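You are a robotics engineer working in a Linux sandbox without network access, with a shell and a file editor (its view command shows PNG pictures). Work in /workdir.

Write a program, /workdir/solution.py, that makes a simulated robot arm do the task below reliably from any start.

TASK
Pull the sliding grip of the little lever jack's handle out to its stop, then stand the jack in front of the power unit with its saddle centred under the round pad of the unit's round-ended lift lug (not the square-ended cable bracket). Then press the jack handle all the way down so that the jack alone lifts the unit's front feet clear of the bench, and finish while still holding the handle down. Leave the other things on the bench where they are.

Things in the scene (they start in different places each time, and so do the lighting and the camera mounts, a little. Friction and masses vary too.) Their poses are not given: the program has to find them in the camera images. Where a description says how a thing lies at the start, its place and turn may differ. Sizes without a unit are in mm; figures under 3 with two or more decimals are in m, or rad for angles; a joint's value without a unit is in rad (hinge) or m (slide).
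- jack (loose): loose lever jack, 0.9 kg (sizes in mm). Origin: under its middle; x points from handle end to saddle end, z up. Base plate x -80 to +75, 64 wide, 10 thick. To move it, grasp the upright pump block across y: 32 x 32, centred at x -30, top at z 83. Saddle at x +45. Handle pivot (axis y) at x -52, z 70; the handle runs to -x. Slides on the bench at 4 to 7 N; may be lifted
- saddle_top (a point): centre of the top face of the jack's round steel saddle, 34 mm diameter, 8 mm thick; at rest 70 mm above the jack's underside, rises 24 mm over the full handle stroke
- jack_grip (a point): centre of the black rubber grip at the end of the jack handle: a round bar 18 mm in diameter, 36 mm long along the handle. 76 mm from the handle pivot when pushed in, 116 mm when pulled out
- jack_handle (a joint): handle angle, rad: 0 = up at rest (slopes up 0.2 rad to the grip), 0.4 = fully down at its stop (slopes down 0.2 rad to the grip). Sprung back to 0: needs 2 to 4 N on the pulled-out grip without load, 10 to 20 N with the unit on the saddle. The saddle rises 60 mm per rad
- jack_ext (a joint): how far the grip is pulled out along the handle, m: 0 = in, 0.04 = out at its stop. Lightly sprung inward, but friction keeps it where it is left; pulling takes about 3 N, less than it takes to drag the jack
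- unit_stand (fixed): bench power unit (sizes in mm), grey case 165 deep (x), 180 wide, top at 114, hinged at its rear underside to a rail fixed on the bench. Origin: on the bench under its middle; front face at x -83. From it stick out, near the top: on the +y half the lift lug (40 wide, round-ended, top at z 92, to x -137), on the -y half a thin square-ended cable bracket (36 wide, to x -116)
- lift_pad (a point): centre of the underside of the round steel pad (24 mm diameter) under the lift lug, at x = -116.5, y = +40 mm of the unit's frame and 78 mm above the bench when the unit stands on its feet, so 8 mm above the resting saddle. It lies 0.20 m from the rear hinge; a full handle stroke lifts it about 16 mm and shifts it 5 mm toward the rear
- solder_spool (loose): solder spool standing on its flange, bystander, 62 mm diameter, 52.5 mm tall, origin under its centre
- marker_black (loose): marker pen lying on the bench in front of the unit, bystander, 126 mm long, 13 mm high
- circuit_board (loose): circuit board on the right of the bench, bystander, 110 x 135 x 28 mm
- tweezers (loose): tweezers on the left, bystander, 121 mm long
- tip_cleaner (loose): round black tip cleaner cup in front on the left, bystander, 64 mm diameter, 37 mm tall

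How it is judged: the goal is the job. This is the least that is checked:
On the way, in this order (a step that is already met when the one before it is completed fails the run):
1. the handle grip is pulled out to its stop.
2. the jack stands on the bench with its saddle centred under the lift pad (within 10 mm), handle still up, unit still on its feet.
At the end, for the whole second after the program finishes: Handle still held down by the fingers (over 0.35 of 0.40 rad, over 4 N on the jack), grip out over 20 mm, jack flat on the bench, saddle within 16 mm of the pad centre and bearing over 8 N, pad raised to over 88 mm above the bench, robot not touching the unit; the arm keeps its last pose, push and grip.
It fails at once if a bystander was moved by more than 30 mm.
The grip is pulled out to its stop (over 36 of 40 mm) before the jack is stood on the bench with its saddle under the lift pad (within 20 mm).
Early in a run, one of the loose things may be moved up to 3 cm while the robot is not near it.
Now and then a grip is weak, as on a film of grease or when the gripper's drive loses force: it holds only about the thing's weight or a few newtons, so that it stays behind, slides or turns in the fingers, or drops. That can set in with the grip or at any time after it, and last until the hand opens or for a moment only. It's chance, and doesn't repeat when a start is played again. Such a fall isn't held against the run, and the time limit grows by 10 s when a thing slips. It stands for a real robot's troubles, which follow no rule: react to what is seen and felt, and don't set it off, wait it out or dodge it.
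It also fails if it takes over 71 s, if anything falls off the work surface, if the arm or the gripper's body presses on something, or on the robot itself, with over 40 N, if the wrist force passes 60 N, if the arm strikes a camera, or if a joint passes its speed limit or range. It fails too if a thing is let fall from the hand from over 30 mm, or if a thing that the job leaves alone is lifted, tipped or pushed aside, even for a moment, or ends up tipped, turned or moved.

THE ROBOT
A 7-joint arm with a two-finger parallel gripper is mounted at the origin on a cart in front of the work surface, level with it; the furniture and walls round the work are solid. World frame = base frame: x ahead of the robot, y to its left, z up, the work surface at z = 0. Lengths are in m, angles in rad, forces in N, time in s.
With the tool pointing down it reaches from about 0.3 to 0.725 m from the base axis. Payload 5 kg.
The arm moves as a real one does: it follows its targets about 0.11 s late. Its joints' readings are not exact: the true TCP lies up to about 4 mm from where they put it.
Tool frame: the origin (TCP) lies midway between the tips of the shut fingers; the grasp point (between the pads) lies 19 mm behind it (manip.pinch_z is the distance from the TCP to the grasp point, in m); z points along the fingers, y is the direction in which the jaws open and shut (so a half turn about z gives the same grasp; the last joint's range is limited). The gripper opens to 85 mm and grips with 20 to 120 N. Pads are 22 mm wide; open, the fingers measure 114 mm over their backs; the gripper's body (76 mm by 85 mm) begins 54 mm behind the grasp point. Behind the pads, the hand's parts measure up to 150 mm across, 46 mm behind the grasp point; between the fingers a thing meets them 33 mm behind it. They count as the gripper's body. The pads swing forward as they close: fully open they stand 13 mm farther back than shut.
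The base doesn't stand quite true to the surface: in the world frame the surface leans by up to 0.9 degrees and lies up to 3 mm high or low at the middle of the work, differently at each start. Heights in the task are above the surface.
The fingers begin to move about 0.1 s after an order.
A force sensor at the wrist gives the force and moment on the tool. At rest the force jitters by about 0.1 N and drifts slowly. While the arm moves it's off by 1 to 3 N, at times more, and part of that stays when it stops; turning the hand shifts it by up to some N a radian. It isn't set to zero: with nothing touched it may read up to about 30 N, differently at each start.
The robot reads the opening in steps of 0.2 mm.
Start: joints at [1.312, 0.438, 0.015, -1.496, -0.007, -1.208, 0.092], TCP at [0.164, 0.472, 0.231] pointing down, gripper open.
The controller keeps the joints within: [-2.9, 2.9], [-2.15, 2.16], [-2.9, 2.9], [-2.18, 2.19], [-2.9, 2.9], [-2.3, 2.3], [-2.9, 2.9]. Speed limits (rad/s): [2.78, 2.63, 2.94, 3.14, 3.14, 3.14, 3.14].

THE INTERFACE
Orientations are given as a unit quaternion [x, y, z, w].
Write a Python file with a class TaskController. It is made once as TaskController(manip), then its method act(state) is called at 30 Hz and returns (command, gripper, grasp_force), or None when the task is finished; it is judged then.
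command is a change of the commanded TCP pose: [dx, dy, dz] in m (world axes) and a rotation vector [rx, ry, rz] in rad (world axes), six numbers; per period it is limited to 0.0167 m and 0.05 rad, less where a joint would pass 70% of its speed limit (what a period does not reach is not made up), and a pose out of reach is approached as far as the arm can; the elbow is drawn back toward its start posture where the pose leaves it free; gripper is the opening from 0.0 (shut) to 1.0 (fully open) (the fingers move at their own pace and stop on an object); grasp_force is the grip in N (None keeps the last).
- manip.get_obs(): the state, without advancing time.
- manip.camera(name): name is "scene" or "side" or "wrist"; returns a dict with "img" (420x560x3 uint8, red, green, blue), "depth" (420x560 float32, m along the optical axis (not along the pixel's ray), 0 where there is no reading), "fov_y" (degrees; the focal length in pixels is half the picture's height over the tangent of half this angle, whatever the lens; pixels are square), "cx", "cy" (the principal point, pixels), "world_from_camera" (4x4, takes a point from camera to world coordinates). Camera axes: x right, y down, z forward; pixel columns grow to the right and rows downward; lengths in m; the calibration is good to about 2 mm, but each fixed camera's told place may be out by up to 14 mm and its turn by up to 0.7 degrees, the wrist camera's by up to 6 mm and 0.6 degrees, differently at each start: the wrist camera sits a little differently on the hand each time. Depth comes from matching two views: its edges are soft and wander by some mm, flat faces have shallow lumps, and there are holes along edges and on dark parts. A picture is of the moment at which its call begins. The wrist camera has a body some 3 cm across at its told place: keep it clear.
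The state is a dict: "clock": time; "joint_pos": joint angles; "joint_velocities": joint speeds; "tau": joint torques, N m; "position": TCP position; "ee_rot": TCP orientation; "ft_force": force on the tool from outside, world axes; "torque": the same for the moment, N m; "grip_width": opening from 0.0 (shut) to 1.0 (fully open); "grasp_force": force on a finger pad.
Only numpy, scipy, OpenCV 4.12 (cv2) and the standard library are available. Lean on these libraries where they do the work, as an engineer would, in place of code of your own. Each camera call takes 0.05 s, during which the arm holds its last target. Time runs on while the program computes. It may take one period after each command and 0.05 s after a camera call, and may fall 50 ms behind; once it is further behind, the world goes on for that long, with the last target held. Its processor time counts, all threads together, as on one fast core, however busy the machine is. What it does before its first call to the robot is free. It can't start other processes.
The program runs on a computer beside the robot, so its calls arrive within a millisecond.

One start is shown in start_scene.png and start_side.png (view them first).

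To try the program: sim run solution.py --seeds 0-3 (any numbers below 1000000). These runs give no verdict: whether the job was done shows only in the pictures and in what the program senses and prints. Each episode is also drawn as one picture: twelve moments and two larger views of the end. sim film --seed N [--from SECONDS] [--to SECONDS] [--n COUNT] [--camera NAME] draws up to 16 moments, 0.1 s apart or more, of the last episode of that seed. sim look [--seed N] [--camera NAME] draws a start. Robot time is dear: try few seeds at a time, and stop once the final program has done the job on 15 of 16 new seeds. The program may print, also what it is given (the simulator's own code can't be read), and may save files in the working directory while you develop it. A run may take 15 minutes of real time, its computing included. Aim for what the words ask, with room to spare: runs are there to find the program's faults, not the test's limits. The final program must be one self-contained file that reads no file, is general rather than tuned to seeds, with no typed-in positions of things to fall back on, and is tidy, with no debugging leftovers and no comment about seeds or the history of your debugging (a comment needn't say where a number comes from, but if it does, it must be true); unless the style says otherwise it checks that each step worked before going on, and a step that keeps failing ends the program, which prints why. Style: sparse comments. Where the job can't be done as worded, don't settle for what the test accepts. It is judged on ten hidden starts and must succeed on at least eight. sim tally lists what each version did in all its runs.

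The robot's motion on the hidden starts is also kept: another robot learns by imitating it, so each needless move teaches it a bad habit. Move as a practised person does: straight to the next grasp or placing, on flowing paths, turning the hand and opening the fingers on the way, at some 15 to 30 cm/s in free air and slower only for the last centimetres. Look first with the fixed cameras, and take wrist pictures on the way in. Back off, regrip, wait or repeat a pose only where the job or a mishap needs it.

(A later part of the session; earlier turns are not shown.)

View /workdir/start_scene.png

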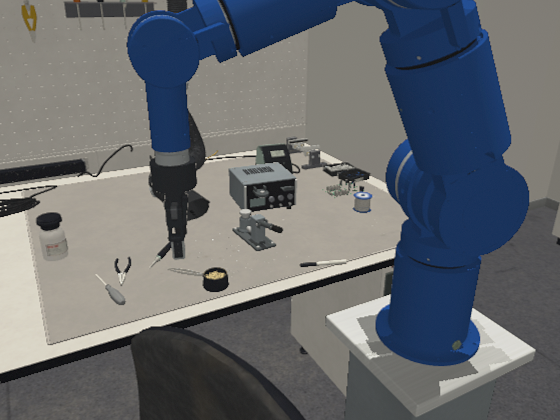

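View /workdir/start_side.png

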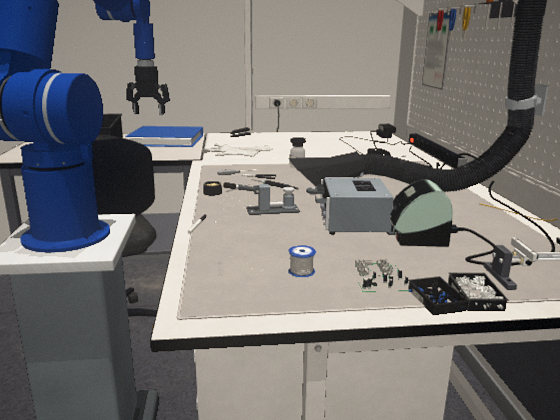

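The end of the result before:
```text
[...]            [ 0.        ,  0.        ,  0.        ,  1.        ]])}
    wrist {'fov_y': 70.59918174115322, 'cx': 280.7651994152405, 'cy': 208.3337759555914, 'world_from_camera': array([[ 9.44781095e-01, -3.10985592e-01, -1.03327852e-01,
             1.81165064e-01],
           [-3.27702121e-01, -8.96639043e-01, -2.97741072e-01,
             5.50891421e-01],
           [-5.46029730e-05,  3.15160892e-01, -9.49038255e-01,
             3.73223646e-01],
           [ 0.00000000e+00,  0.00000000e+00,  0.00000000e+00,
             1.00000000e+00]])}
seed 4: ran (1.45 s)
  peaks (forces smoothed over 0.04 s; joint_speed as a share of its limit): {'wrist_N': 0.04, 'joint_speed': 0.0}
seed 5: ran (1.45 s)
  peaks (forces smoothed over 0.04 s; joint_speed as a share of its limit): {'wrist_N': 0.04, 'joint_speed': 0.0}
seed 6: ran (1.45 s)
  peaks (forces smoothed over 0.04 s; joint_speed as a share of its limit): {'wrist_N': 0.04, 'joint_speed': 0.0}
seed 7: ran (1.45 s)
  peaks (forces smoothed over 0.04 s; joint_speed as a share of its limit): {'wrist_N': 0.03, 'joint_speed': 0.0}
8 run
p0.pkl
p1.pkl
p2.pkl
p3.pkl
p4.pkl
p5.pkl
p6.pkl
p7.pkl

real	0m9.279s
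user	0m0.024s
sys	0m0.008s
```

```bash
cd /workdir; cat > viz.py <<'E'
import numpy as np, pickle, cv2
def cloud(c):
    d=c['depth'];H,W=d.shape;f=H/2/np.tan(np.radians(c['fov_y'])/2)
    u,v=np.meshgrid(np.arange(W),np.arange(H))
    P=np.stack([(u-c['cx'])/f*d,(v-c['cy'])/f*d,d],-1)
    T=c['world_from_camera'];ok=d>0
    return P[ok]@T[:3,:3].T+T[:3,3], c['img'][ok]
def top(P,C,x=(.25,.95),y=(-.5,.5),r=.002,zr=(-.01,.13),col=False,rad=0):
    k=(P[:,0]>x[0])&(P[:,0]<x[1])&(P[:,1]>y[0])&(P[:,1]<y[1])&(P[:,2]<zr[1]+.03)&(P[:,2]>-.03)
    P=P[k];C=C[k];o=np.argsort(P[:,2]);P=P[o];C=C[o]
    im=np.zeros((int((x[1]-x[0])/r)+2,int((y[1]-y[0])/r)+2,3),np.uint8)
    c=C[:,::-1] if col else cv2.applyColorMap(np.clip((P[:,2]-zr[0])/(zr[1]-zr[0])*255,0,255).astype(np.uint8)[:,None],cv2.COLORMAP_TURBO)[:,0]
    im[((x[1]-P[:,0])/r).astype(int),((y[1]-P[:,1])/r).astype(int)]=c
    return im
E
python3 -c "
from viz import *
rows=[]
for i in range(8):
    d=pickle.load(open(f'data/p{i}.pkl','rb'))
    a=cloud(d['scene']);b=cloud(d['side'])
    rows.append(np.hstack([top(*a),top(*b)]))
cv2.imwrite('pics/a.png',np.vstack([np.hstack(rows[i:i+2]) for i in range(0,8,2)]))
"
```

View /workdir/pics/a.png

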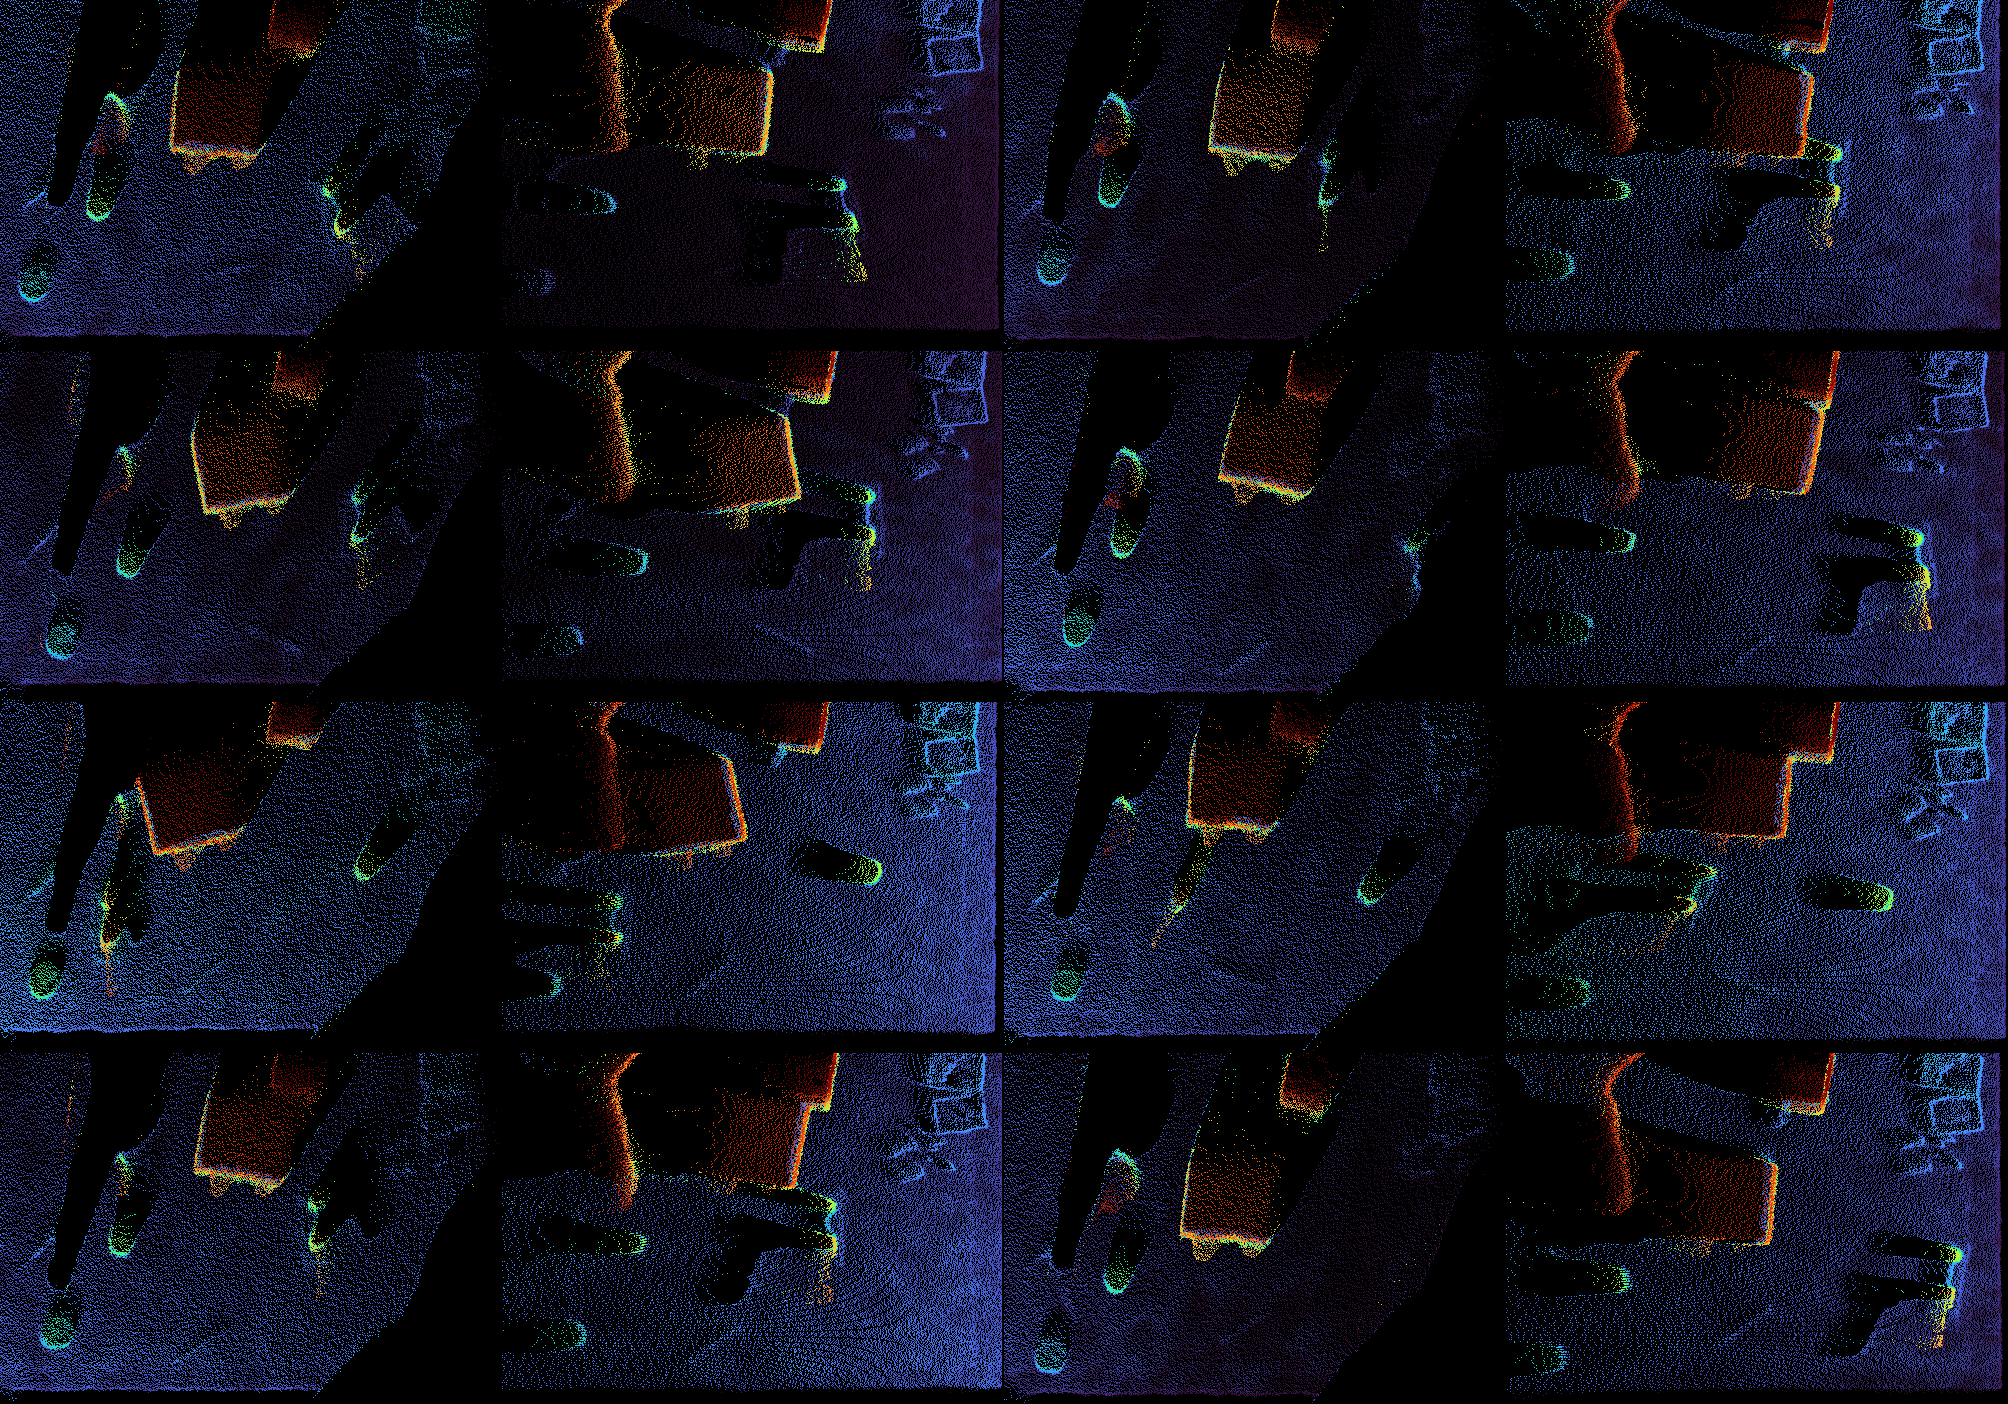

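```bash
cd /workdir; cat > probe2.py <<'E'
import numpy as np, pickle
from scipy.spatial.transform import Rotation as R
class TaskController:
    def __init__(s, manip):
        s.m=manip; s.g=None; s.log=[]; s.pics=[]
    def move(s,p,yaw,T,g=1):
        p0=s.p.copy();y0=s.yaw;n=int(T*30)
        for i in range(1,n+1):
            t=i/n;a=t**3*(10-15*t+6*t*t)
            q=p0+a*(np.array(p)-p0);y=y0+a*(yaw-y0)
            c=np.r_[q-s.p,0,0,y-s.yaw];s.p=q;s.yaw=y
            yield c,g,40
        for i in range(8): yield np.zeros(6),g,40
        s.pics.append((s.m.camera('wrist'),s.st))
    def run(s):
        s.p=s.st['position'].copy();M=R.from_quat(s.st['ee_rot']).as_matrix();s.yaw=np.arctan2(M[1,0],M[0,0])
        s.pics.append((s.m.camera('wrist'),s.st))
        yield from s.move([.50,.1,.2],0,2.2)
        yield from s.move([.60,.05,.17],0,1)
        yield from s.move([.50,-.2,.2],0,1.5)
        yield from s.move([.50,-.2,.13],0,1,.6)
        yield from s.move([.44,-.2,.13],0,1,0)
        pickle.dump((s.pics,s.log),open('/workdir/data/w2.pkl','wb'))
    def act(s, st):
        s.st=st
        if s.g is None: s.g=s.run()
        r=next(s.g,None); s.log.append((st,s.p.copy(),s.yaw)); return r
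E
sim run probe2.py --seeds 2; python3 -c "
from viz import *
from scipy.spatial.transform import Rotation as R
np.set_printoptions(precision=4,suppress=True,linewidth=200)
pics,log=pickle.load(open('data/w2.pkl','rb'))
ims=[]
for c,st in pics[1:]:
    d=cv2.applyColorMap(np.clip((c['depth']-.05)/.35*255,0,255).astype(np.uint8),cv2.COLORMAP_TURBO);d[c['depth']==0]=0
    ims.append(np.vstack([c['img'][...,::-1],d]))
cv2.imwrite('pics/a.png',np.hstack(ims[:3]));cv2.imwrite('pics/b.png',np.hstack(ims[3:]))
for st,p,y in log[::4]: print(round(st['clock'],3),p,st['position']-p,st['ft_force'],round(st['grip_width'],3),st['joint_pos'].round(2))
for i in range(8):
    d=pickle.load(open(f'data/p{i}.pkl','rb'));st=d['st'];T=np.eye(4);T[:3,:3]=R.from_quat(st['ee_rot']).as_matrix();T[:3,3]=st['position']
    X=np.linalg.inv(T)@d['wrist']['world_from_camera'];print(X[:3,3],R.from_matrix(X[:3,:3]).as_euler('xyz',degrees=True),d['wrist']['fov_y'],d['wrist']['cx'],d['wrist']['cy'])
"
```

View /workdir/pics/a.png

View /workdir/pics/b.png

```text
seed 2: ran (9.63 s)
  peaks (forces smoothed over 0.04 s; joint_speed as a share of its limit): {'wrist_N': 1.11, 'joint_speed': 0.3}
seed 2 drawn, picture: /workdir/pics/film_9_2.png
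1 run
0.0 [0.1637 0.4721 0.2308] [-0.  0.  0.] [ -0.4058  -3.8838 -15.1966] 0.999 [ 1.31  0.44  0.02 -1.5  -0.01 -1.21  0.09]
0.183 [0.1649 0.4706 0.2307] [-0.0013  0.0014  0.0001] [ -0.4843  -4.0148 -15.1004] 0.999 [ 1.31  0.44  0.02 -1.5  -0.01 -1.21  0.09]
0.317 [0.1705 0.4645 0.2301] [-0.0069  0.0076  0.0006] [ -0.4925  -3.9282 -15.265 ] 0.999 [ 1.31  0.44  0.02 -1.5  -0.01 -1.21  0.09]
0.45 [0.1823 0.4514 0.2291] [-0.0148  0.0163  0.0005] [ -0.8706  -3.1627 -15.5462] 0.999 [ 1.31  0.44  0.01 -1.51 -0.   -1.2   0.09]
0.583 [0.2012 0.4305 0.2273] [-0.0201  0.0216  0.001 ] [ -0.3368  -3.368  -15.1037] 0.999 [ 1.29  0.42 -0.02 -1.53  0.01 -1.19  0.1 ]
0.717 [0.2269 0.4021 0.225 ] [-0.0253  0.0283  0.0029] [ -0.4325  -3.3998 -14.5919] 0.999 [ 1.26  0.4  -0.05 -1.57  0.02 -1.17  0.11]
0.85 [0.2583 0.3673 0.2221] [-0.0309  0.0345  0.0039] [ -0.7156  -3.6836 -15.0241] 0.999 [ 1.21  0.39 -0.09 -1.6   0.04 -1.15  0.11]
0.983 [0.294  0.3279 0.2188] [-0.0354  0.0392  0.0046] [ -1.3814  -3.4579 -13.9774] 0.999 [ 1.15  0.37 -0.13 -1.64  0.05 -1.13  0.12]
1.117 [0.3318 0.286  0.2154] [-0.0378  0.0417  0.0055] [ -0.2728  -3.847  -14.8731] 0.999 [ 1.07  0.37 -0.18 -1.66  0.07 -1.12  0.12]
1.25 [0.3697 0.2442 0.2119] [-0.038   0.0414  0.0087] [ -0.5364  -4.1937 -15.2456] 0.999 [ 0.97  0.38 -0.22 -1.66  0.09 -1.11  0.11]
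1.383 [0.4053 0.2047 0.2087] [-0.0386  0.0363  0.0074] [ -0.8912  -5.0255 -16.5443] 0.999 [ 0.86  0.4  -0.25 -1.65  0.11 -1.11  0.11]
1.517 [0.4368 0.1699 0.2058] [-0.0325  0.0323  0.0069] [  0.2637  -3.926  -16.044 ] 0.999 [ 0.75  0.43 -0.27 -1.61  0.13 -1.11  0.11]
1.65 [0.4624 0.1415 0.2034] [-0.0247  0.0259  0.0061] [ -0.7442  -4.3887 -15.2814] 0.999 [ 0.65  0.47 -0.28 -1.56  0.14 -1.11  0.11]
1.783 [0.4813 0.1207 0.2017] [-0.0177  0.0167  0.0055] [ -0.4439  -4.1474 -15.7976] 0.999 [ 0.57  0.51 -0.28 -1.52  0.15 -1.12  0.13]
1.917 [0.4931 0.1076 0.2006] [-0.0103  0.0047  0.0054] [ -1.1801  -5.2459 -14.2972] 0.999 [ 0.5   0.54 -0.28 -1.48  0.15 -1.14  0.14]
2.05 [0.4987 0.1014 0.2001] [-0.0044 -0.0031  0.0049] [ -0.4684  -5.4025 -15.0796] 0.999 [ 0.46  0.55 -0.28 -1.45  0.15 -1.15  0.16]
2.183 [0.5 0.1 0.2] [-0.0009 -0.0016  0.0029] [ -0.5788  -3.9563 -15.0714] 0.999 [ 0.44  0.56 -0.26 -1.44  0.15 -1.15  0.17]
2.317 [0.5 0.1 0.2] [0.0001 0.0005 0.0012] [ -1.1934  -4.2622 -15.1268] 0.999 [ 0.43  0.56 -0.24 -1.43  0.14 -1.16  0.17]
2.45 [0.5 0.1 0.2] [0.0008 0.0013 0.0003] [ -1.0217  -4.2806 -15.0846] 0.999 [ 0.43  0.56 -0.23 -1.43  0.13 -1.16  0.18]
2.633 [0.5009 0.0996 0.1997] [ 0.0007  0.0018 -0.0008] [ -0.8007  -4.2441 -15.1861] 0.999 [ 0.42  0.56 -0.21 -1.43  0.12 -1.16  0.19]
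2.767 [0.5087 0.0957 0.1974] [-0.0072  0.0041  0.0017] [ -0.7584  -3.7571 -14.7992] 0.999 [ 0.41  0.56 -0.2  -1.44  0.12 -1.16  0.19]
2.9 [0.5262 0.0869 0.1922] [-0.02    0.009   0.0071] [ -2.7667  -3.5761 -15.5957] 0.999 [ 0.39  0.56 -0.19 -1.43  0.11 -1.16  0.19]
3.033 [0.55  0.075 0.185] [-0.0235  0.0131  0.013 ] [ -0.9906  -4.0656 -14.2809] 0.999 [ 0.34  0.59 -0.16 -1.38  0.1  -1.17  0.17]
3.167 [0.5738 0.0631 0.1778] [-0.0238  0.0121  0.0116] [ -0.7299  -4.1445 -15.053 ] 0.999 [ 0.29  0.64 -0.13 -1.32  0.08 -1.18  0.16]
3.3 [0.5913 0.0543 0.1726] [-0.0176  0.008   0.0083] [ -0.4863  -5.005  -15.1005] 0.999 [ 0.24  0.69 -0.1  -1.25  0.07 -1.2   0.14]
3.433 [0.5991 0.0504 0.1703] [-0.0077  0.0025  0.0042] [ -0.5889  -4.1777 -15.2584] 0.999 [ 0.2   0.73 -0.07 -1.2   0.05 -1.22  0.13]
3.567 [0.6  0.05 0.17] [-0.0008 -0.0009  0.0011] [ -0.631   -4.3564 -15.29  ] 0.999 [ 0.18  0.74 -0.06 -1.17  0.04 -1.23  0.13]
3.7 [0.6  0.05 0.17] [ 0.0001 -0.0002  0.0005] [ -1.0311  -4.4446 -14.8621] 0.999 [ 0.18  0.74 -0.05 -1.17  0.03 -1.23  0.13]
3.833 [0.6  0.05 0.17] [ 0.0007  0.0013 -0.    ] [ -1.1924  -4.1279 -14.9291] 0.999 [ 0.18  0.74 -0.04 -1.17  0.03 -1.23  0.14]
4.017 [0.5988 0.0471 0.1703] [ 0.0019  0.0039 -0.0012] [ -0.9223  -4.1011 -15.4958] 0.999 [ 0.17  0.74 -0.03 -1.17  0.02 -1.23  0.14]
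4.15 [0.5942 0.0355 0.1717] [ 0.0034  0.0121 -0.0022] [ -1.0058  -3.6576 -15.1048] 0.999 [ 0.16  0.74 -0.02 -1.18  0.02 -1.23  0.14]
4.283 [0.5851 0.0128 0.1745] [ 0.0072  0.024  -0.0031] [ -0.0131  -3.249  -15.0861] 0.999 [ 0.15  0.72 -0.02 -1.21  0.02 -1.22  0.12]
4.417 [ 0.572  -0.0199  0.1784] [ 0.0122  0.0354 -0.0042] [ -1.4229  -4.0268 -15.4048] 0.999 [ 0.11  0.69 -0.02 -1.24  0.02 -1.21  0.08]
4.55 [ 0.5562 -0.0594  0.1831] [ 0.0156  0.0435 -0.0047] [ -0.6615  -3.4931 -15.5765] 0.999 [ 0.06  0.66 -0.03 -1.29  0.02 -1.19  0.02]
4.683 [ 0.5397 -0.1008  0.1881] [ 0.0164  0.0447 -0.0044] [ -1.1131  -4.3496 -14.2892] 0.999 [-0.    0.63 -0.04 -1.33  0.02 -1.18 -0.05]
4.817 [ 0.5244 -0.139   0.1927] [ 0.0151  0.0406 -0.0034] [ -0.3127  -3.3567 -15.3205] 0.999 [-0.07  0.6  -0.05 -1.36  0.03 -1.18 -0.13]
4.95 [ 0.5122 -0.1695  0.1963] [ 0.0124  0.0321 -0.0021] [ -1.2014  -4.466  -15.6778] 0.999 [-0.15  0.58 -0.05 -1.38  0.03 -1.18 -0.2 ]
5.083 [ 0.5042 -0.1894  0.1987] [ 0.0093  0.0203 -0.0009] [ -0.853   -4.6481 -16.0818] 0.999 [-0.21  0.57 -0.05 -1.39  0.03 -1.18 -0.26]
5.217 [ 0.5006 -0.1985  0.1998] [0.0057 0.0078 0.0003] [ -1.2062  -4.9721 -15.7881] 0.999 [-0.25  0.57 -0.05 -1.39  0.03 -1.18 -0.3 ]
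5.35 [ 0.5 -0.2  0.2] [0.0012 0.0001 0.0006] [ -1.2209  -4.4482 -15.2225] 0.999 [-0.27  0.57 -0.05 -1.39  0.03 -1.18 -0.32]
5.483 [ 0.5 -0.2  0.2] [-0.     -0.0013  0.0008] [ -1.0559  -3.808  -15.178 ] 0.999 [-0.27  0.57 -0.05 -1.39  0.03 -1.18 -0.32]
5.617 [ 0.5 -0.2  0.2] [0.0004 0.0002 0.0009] [ -1.0419  -4.3115 -14.9168] 0.999 [-0.27  0.57 -0.05 -1.39  0.03 -1.18 -0.32]
5.8 [ 0.5    -0.2     0.1987] [0.0007 0.0015 0.0018] [ -0.774   -4.3061 -15.0194] 0.999 [-0.28  0.57 -0.04 -1.39  0.02 -1.19 -0.32]
5.933 [ 0.5    -0.2     0.1915] [-0.0009  0.0008  0.008 ] [ -0.96    -4.7338 -15.0984] 0.803 [-0.28  0.57 -0.03 -1.39  0.02 -1.19 -0.32]
6.067 [ 0.5    -0.2     0.1778] [-0.0007  0.0006  0.0175] [ -1.1627  -4.2138 -14.228 ] 0.603 [-0.28  0.57 -0.03 -1.41  0.02 -1.17 -0.31]
6.2 [ 0.5    -0.2     0.1606] [0.0007 0.0003 0.0224] [ -0.4911  -3.9305 -14.6961] 0.601 [-0.28  0.58 -0.03 -1.43  0.02 -1.13 -0.31]
6.333 [ 0.5    -0.2     0.1447] [-0.0004  0.0006  0.0183] [ -0.8768  -3.9713 -15.5245] 0.601 [-0.28  0.6  -0.03 -1.45  0.02 -1.09 -0.31]
6.467 [ 0.5    -0.2     0.1341] [-0.0009  0.0007  0.0118] [ -0.7984  -3.8263 -15.1379] 0.601 [-0.28  0.62 -0.03 -1.47  0.02 -1.05 -0.31]
6.6 [ 0.5    -0.2     0.1302] [-0.0007  0.0006  0.0044] [ -1.234   -4.7456 -15.6639] 0.601 [-0.29  0.63 -0.02 -1.49  0.02 -1.03 -0.31]
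6.733 [ 0.5  -0.2   0.13] [-0.0004  0.0005  0.0006] [ -0.7736  -4.2497 -15.4332] 0.601 [-0.29  0.64 -0.02 -1.49  0.01 -1.02 -0.31]
6.867 [ 0.5  -0.2   0.13] [0.0001 0.0003 0.0002] [ -0.7366  -4.3389 -14.9365] 0.601 [-0.29  0.64 -0.02 -1.49  0.01 -1.01 -0.31]
7.05 [ 0.4998 -0.2     0.13  ] [ 0.      0.0004 -0.0004] [ -0.9219  -4.379  -15.0586] 0.601 [-0.29  0.64 -0.01 -1.49  0.01 -1.01 -0.31]
7.183 [ 0.4965 -0.2     0.13  ] [ 0.003   0.0004 -0.0009] [ -0.839   -4.2997 -14.8922] 0.504 [-0.29  0.64 -0.01 -1.49  0.01 -1.01 -0.31]
7.317 [ 0.4874 -0.2     0.13  ] [ 0.0084  0.0009 -0.0029] [ -1.2017  -4.5496 -15.4906] 0.27 [-0.29  0.64 -0.01 -1.51  0.01 -1.01 -0.31]
7.45 [ 0.4737 -0.2     0.13  ] [ 0.014   0.0023 -0.0026] [ -0.5343  -4.5834 -15.3451] 0.034 [-0.3   0.62 -0.01 -1.54  0.01 -0.99 -0.32]
7.583 [ 0.459 -0.2    0.13 ] [ 0.0163  0.0033 -0.0007] [ -0.2822  -4.2774 -14.6072] 0.0 [-0.3   0.59 -0.02 -1.58  0.01 -0.97 -0.33]
7.717 [ 0.4473 -0.2     0.13  ] [0.0129 0.0022 0.0003] [ -0.9452  -4.4034 -15.6577] 0.0 [-0.3   0.57 -0.03 -1.62  0.02 -0.95 -0.34]
7.85 [ 0.4412 -0.2     0.13  ] [0.0069 0.0018 0.0006] [ -1.5642  -4.5958 -15.3533] 0.0 [-0.3   0.55 -0.04 -1.66  0.03 -0.94 -0.36]
7.983 [ 0.44 -0.2   0.13] [0.0016 0.0006 0.001 ] [ -1.1873  -4.2653 -15.009 ] 0.0 [-0.3   0.54 -0.05 -1.68  0.03 -0.93 -0.36]
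8.117 [ 0.44 -0.2   0.13] [0.0006 0.0003 0.0008] [ -0.6846  -4.091  -14.9542] 0.0 [-0.3   0.54 -0.05 -1.68  0.03 -0.93 -0.36]
8.25 [ 0.44 -0.2   0.13] [ 0.0005 -0.      0.0008] [ -0.8685  -4.1266 -15.0433] 0.0 [-0.3   0.54 -0.05 -1.68  0.03 -0.93 -0.36]
[ 0.08   -0.0093 -0.1426] [-18.2953  -0.0019  90.0089] 70.59918174115322 280.7651994152405 208.3337759555914
[ 0.08   -0.0093 -0.1425] [-18.2968  -0.0036  90.012 ] 70.59918174115322 280.7651994152405 208.3337759555914
[ 0.08   -0.0093 -0.1426] [-18.295   -0.003   90.0104] 70.59918174115322 280.7651994152405 208.3337759555914
[ 0.08   -0.0093 -0.1426] [-18.2943  -0.0028  90.0087] 70.59918174115322 280.7651994152405 208.3337759555914
[ 0.08   -0.0093 -0.1425] [-18.2973  -0.0041  90.0096] 70.59918174115322 280.7651994152405 208.3337759555914
[ 0.0801 -0.0093 -0.1426] [-18.2934  -0.0027  90.0123] 70.59918174115322 280.7651994152405 208.3337759555914
[ 0.08   -0.0093 -0.1425] [-18.2959  -0.0026  90.012 ] 70.59918174115322 280.7651994152405 208.3337759555914
[ 0.08   -0.0093 -0.1426] [-18.2923  -0.0031  90.0092] 70.59918174115322 280.7651994152405 208.3337759555914
```

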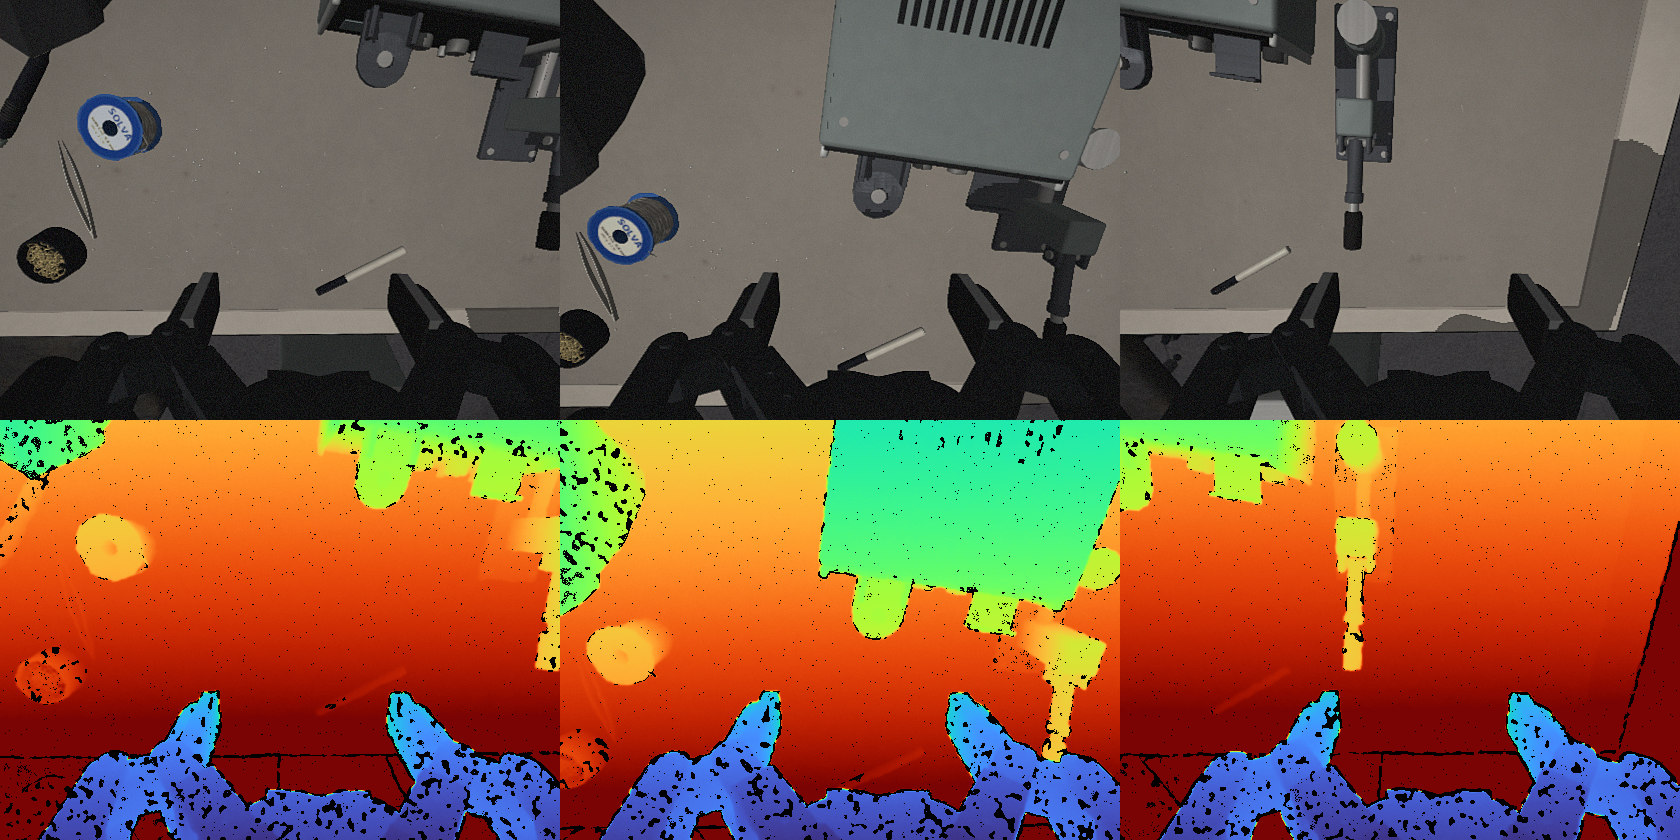

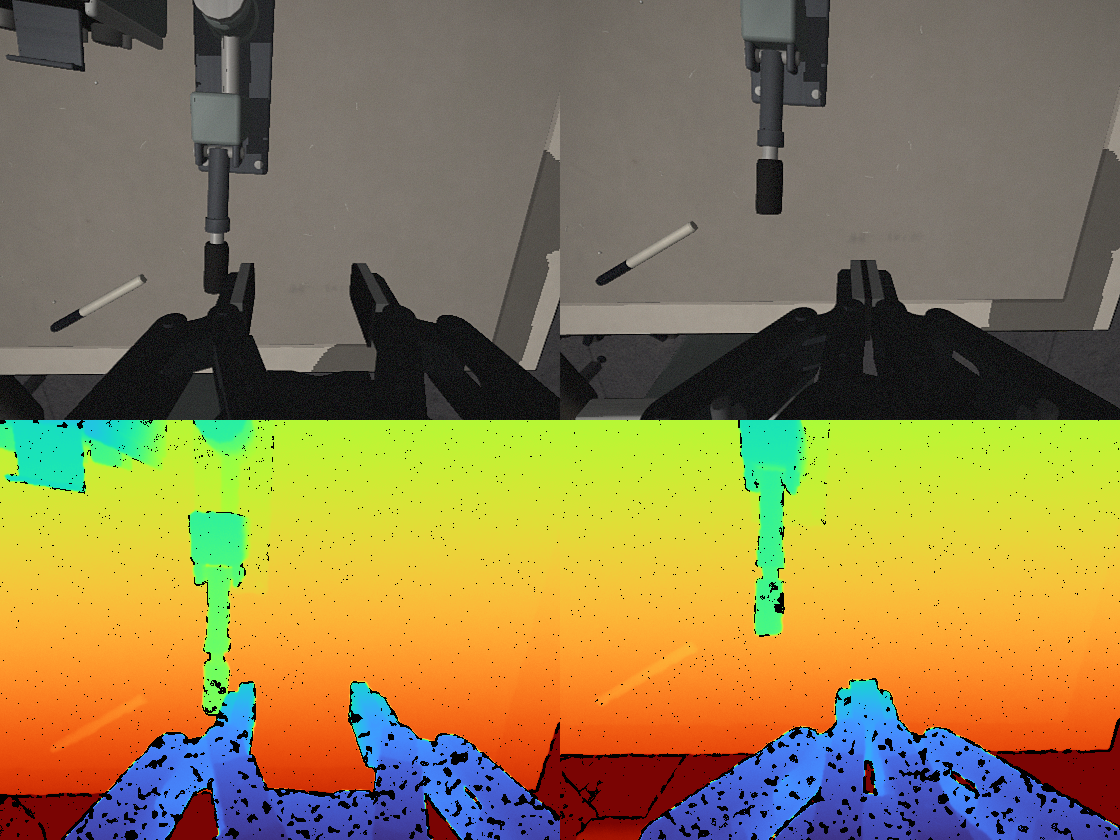

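```bash
cd /workdir; python3 -c "
from viz import *
from scipy.spatial.transform import Rotation as R
np.set_printoptions(precision=4,suppress=True,linewidth=200)
pics,log=pickle.load(open('data/w2.pkl','rb'))
ims=[]
for i in (1,2,3,4):
    a=cloud(pics[i][0]);ims.append(np.vstack([top(*a,x=(.38,.72),y=(-.2,.12),r=.0008,col=k) for k in (0,1)]))
cv2.imwrite('pics/a.png',np.hstack(ims))
ims=[]
for i in range(8):
    d=pickle.load(open(f'data/p{i}.pkl','rb'));st=d['st'];c=d['wrist']
    ims.append(cv2.resize(np.clip(c['img'][250:420,100:500,::-1]*2.,0,255).astype(np.uint8),None,fx=2,fy=2))
    P,C=cloud(c);Q=(P-st['position'])@R.from_quat(st['ee_rot']).as_matrix()
    Q=Q[(np.abs(Q)<.12).all(1)]
    out=[]
    for s in(1,-1):
        q=Q[(Q[:,1]*s>.02)&(Q[:,2]>-.045)]
        out+=[len(q),np.median(q,0)*1e3,np.percentile(q[:,2],98)*1e3]
    print(*out)
cv2.imwrite('pics/b.png',np.vstack([np.hstack(ims[i:i+2]) for i in range(0,8,2)]))
"
```

View /workdir/pics/a.png

View /workdir/pics/b.png

```text
1960 [  4.4757  44.5962 -32.5714] 9.405700953024837 7769 [ 28.7745 -88.7696  97.0864] 118.87732034661119
2060 [ -0.426   45.2729 -31.8814] 1.4381124638177805 9053 [ 25.4488 -84.1483  90.9568] 118.18918669927609
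2002 [  2.7208  40.0319 -32.9058] 5.159165759773921 9924 [ 29.7205 -86.4199  87.7322] 118.07640529998719
2176 [  0.554   46.5399 -33.0748] 6.8386247199703405 10411 [ 27.3291 -84.2457  85.8239] 117.74217325409256
1863 [  3.5884  46.2399 -34.0239] -0.9848380657753288 11058 [ 32.379  -84.1229  82.7869] 117.41337435635475
2142 [  7.5597  45.9974 -31.3237] 11.212385338404177 9169 [ 34.1116 -84.5004  90.8668] 118.12256213270979
2402 [  5.6498  44.5839 -30.023 ] 9.676819997237654 9249 [ 29.2563 -85.9762  91.4679] 118.35999350378891
2015 [  4.428   42.5543 -33.1433] -0.47419554000991154 9255 [ 28.9511 -86.4908  89.8112] 118.07817495061653
```

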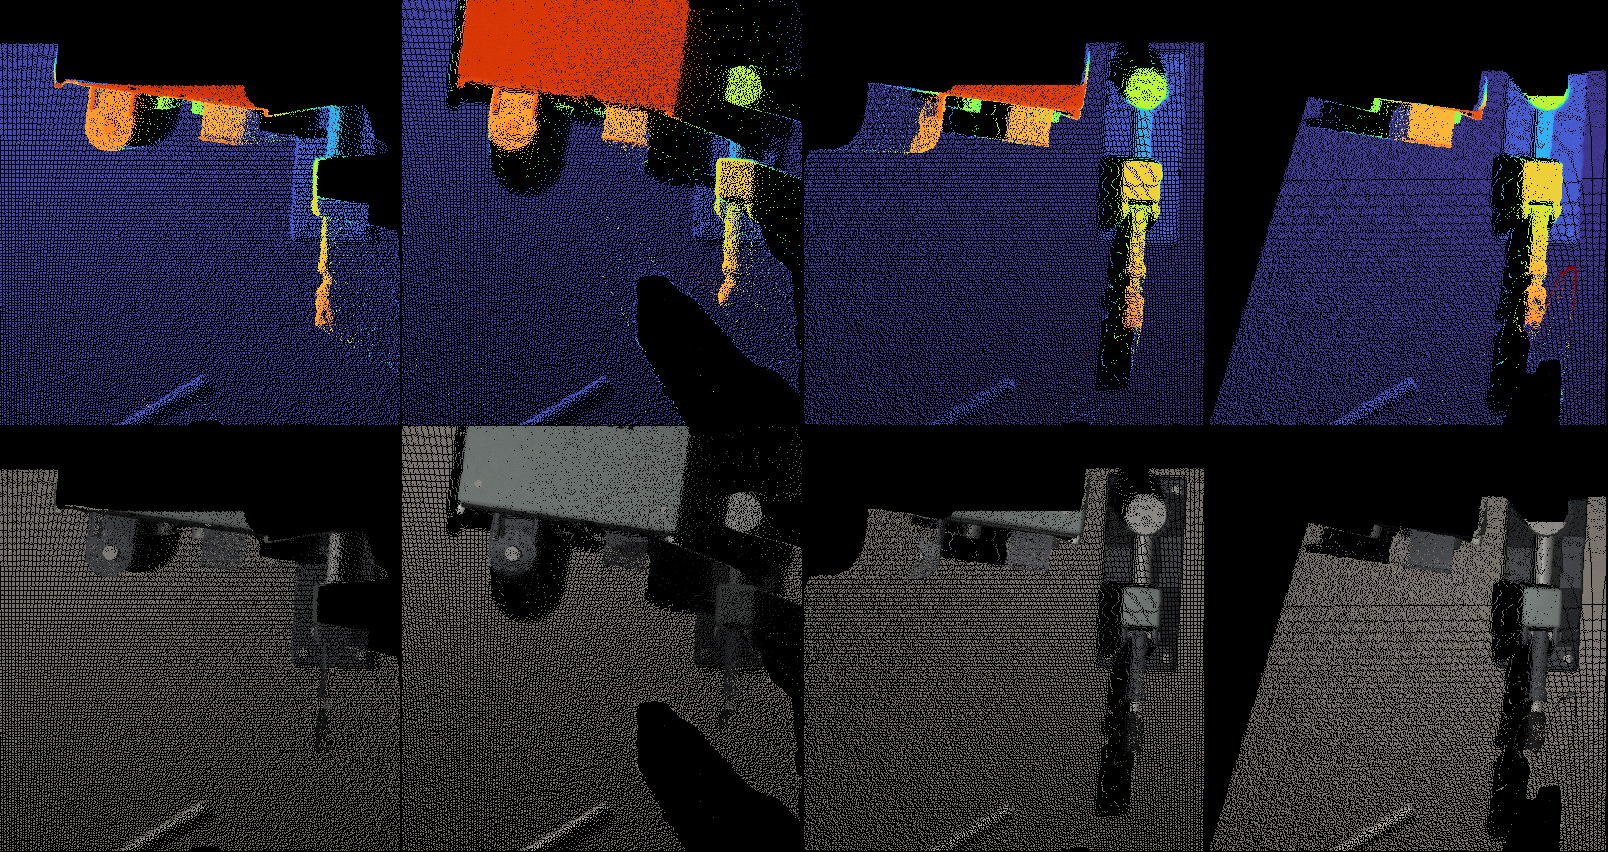

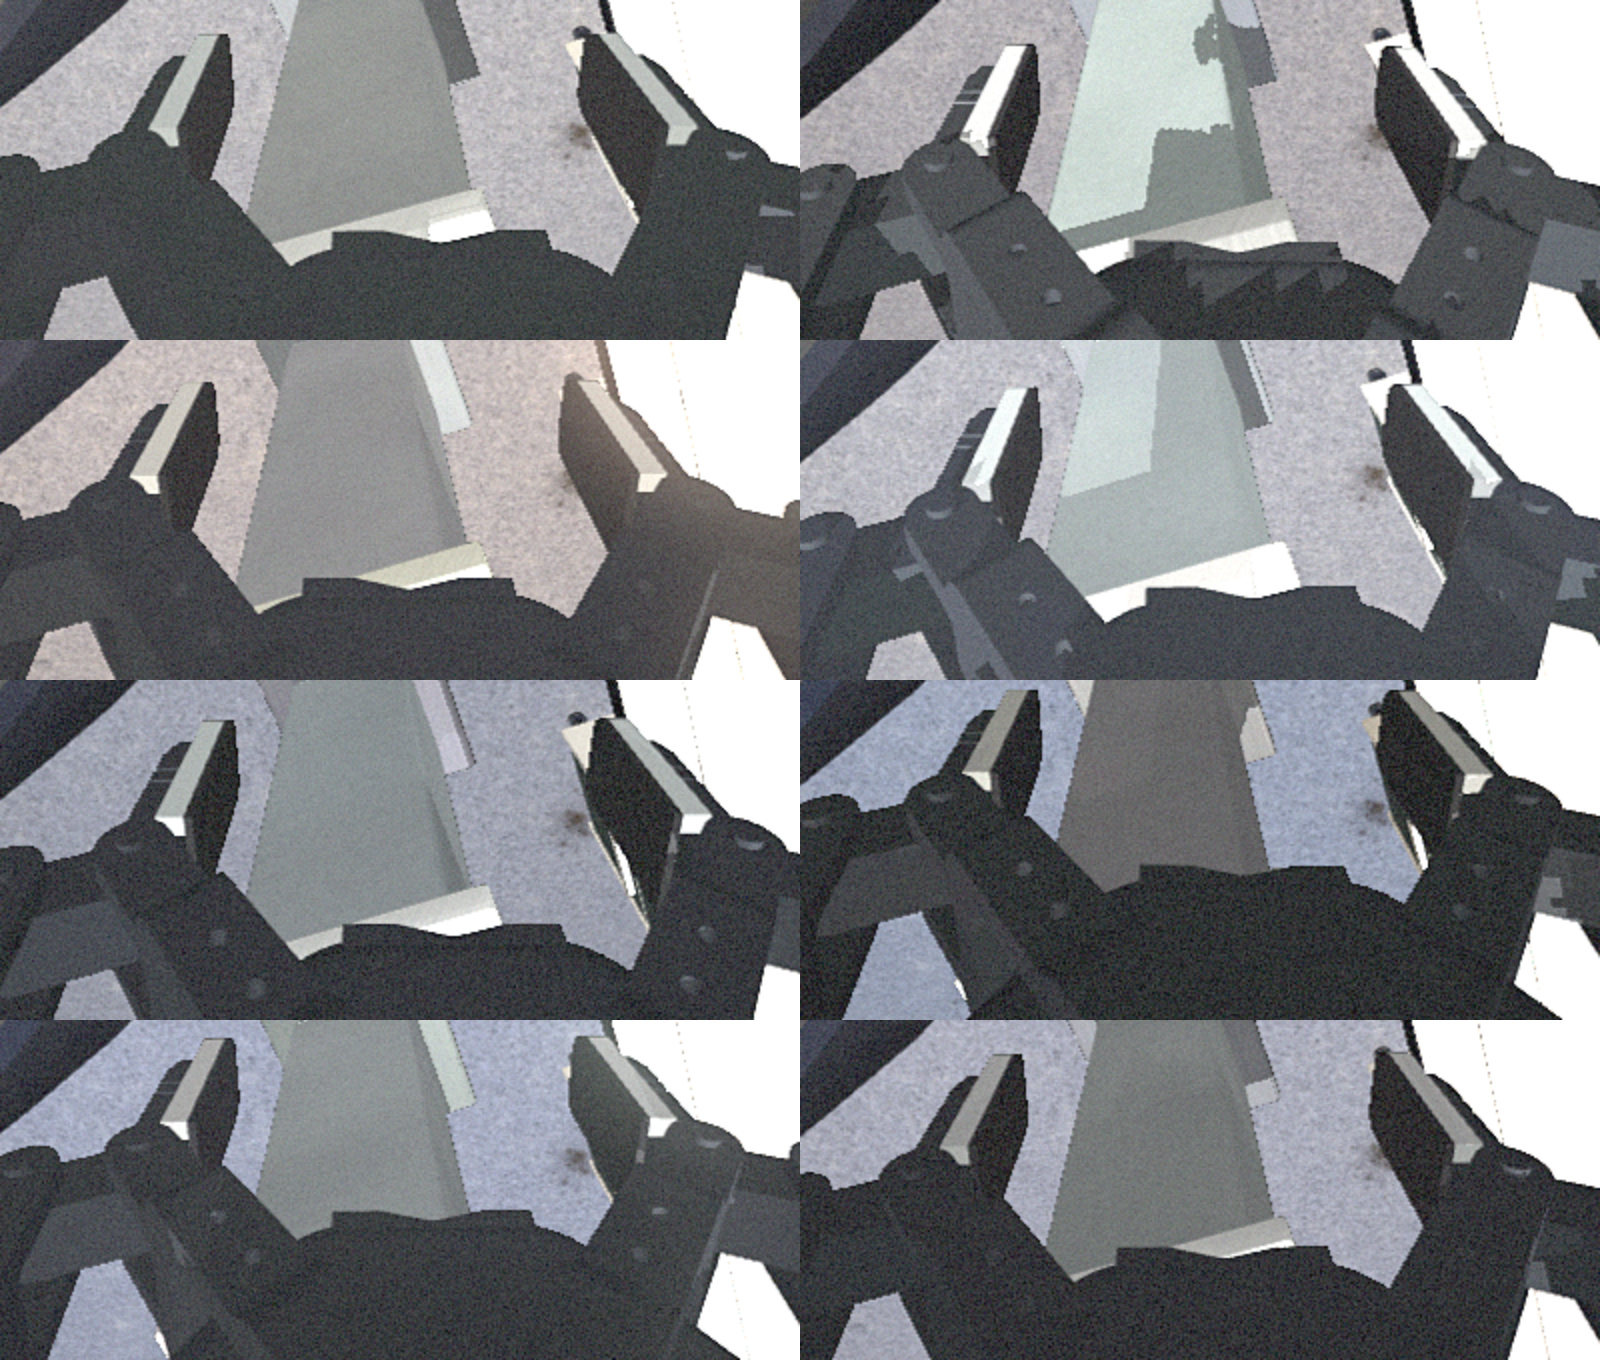

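```bash
cd /workdir; cat >> viz.py <<'E'
def scat(a,b,ar,br,s=4000):
    im=np.full((int((br[1]-br[0])*s),int((ar[1]-ar[0])*s),3),255,np.uint8)
    for g in np.arange(-.3,.3,.01):
        c=(0,0,255) if abs(g)<1e-6 else (210,210,210)
        cv2.line(im,(int((g-ar[0])*s),0),(int((g-ar[0])*s),9999),c);cv2.line(im,(0,int((br[1]-g)*s)),(9999,int((br[1]-g)*s)),c)
    u=((a-ar[0])*s).astype(int);v=((br[1]-b)*s).astype(int);k=(u>=0)&(v>=0)&(u<im.shape[1])&(v<im.shape[0]);im[v[k],u[k]]=0
    return im
E
python3 -c "
from viz import *
from scipy.spatial.transform import Rotation as R
np.set_printoptions(precision=1,suppress=True,linewidth=200)
ims=[]
for i in range(8):
    d=pickle.load(open(f'data/p{i}.pkl','rb'));st=d['st'];c=d['wrist']
    P,C=cloud(c);Q=(P-st['position'])@R.from_quat(st['ee_rot']).as_matrix()
    Q=Q[(np.abs(Q[:,:2])<.08).all(1)&(Q[:,2]<0)]
    f=Q[np.abs(Q[:,1])>.03]
    ims.append(np.hstack([scat(Q[:,1],Q[:,2],(-.08,.08),(-.1,0),3000),scat(f[:,0],f[:,2],(-.04,.05),(-.1,0),3000)]))
cv2.imwrite('pics/b.png',np.vstack([np.hstack(ims[i:i+2]) for i in range(0,8,2)]))
pics,log=pickle.load(open('data/w2.pkl','rb'))
ims=[]
for i in (3,4):
    P,C=cloud(pics[i][0]);k=(P[:,2]>.075)&(P[:,2]<.1)&(abs(P[:,1]+.15)<.025)&(P[:,0]>.56)&(P[:,0]<.6)
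    b=P[k].mean(0);a=-.055;Q=(P-[b[0],b[1],0])@R.from_euler('z',a).as_matrix()-[.03,0,0]
    Q=Q[abs(Q[:,1])<.05];T=Q[Q[:,2]>.055];M=Q[abs(Q[:,1])<.004]
    ims.append(np.vstack([scat(M[:,0],M[:,2],(-.16,.09),(-.01,.11),3500),scat(T[:,0],T[:,1],(-.16,.09),(-.04,.04),3500)]))
cv2.imwrite('pics/a.png',np.hstack(ims))
"
```

View /workdir/pics/a.png

View /workdir/pics/b.png

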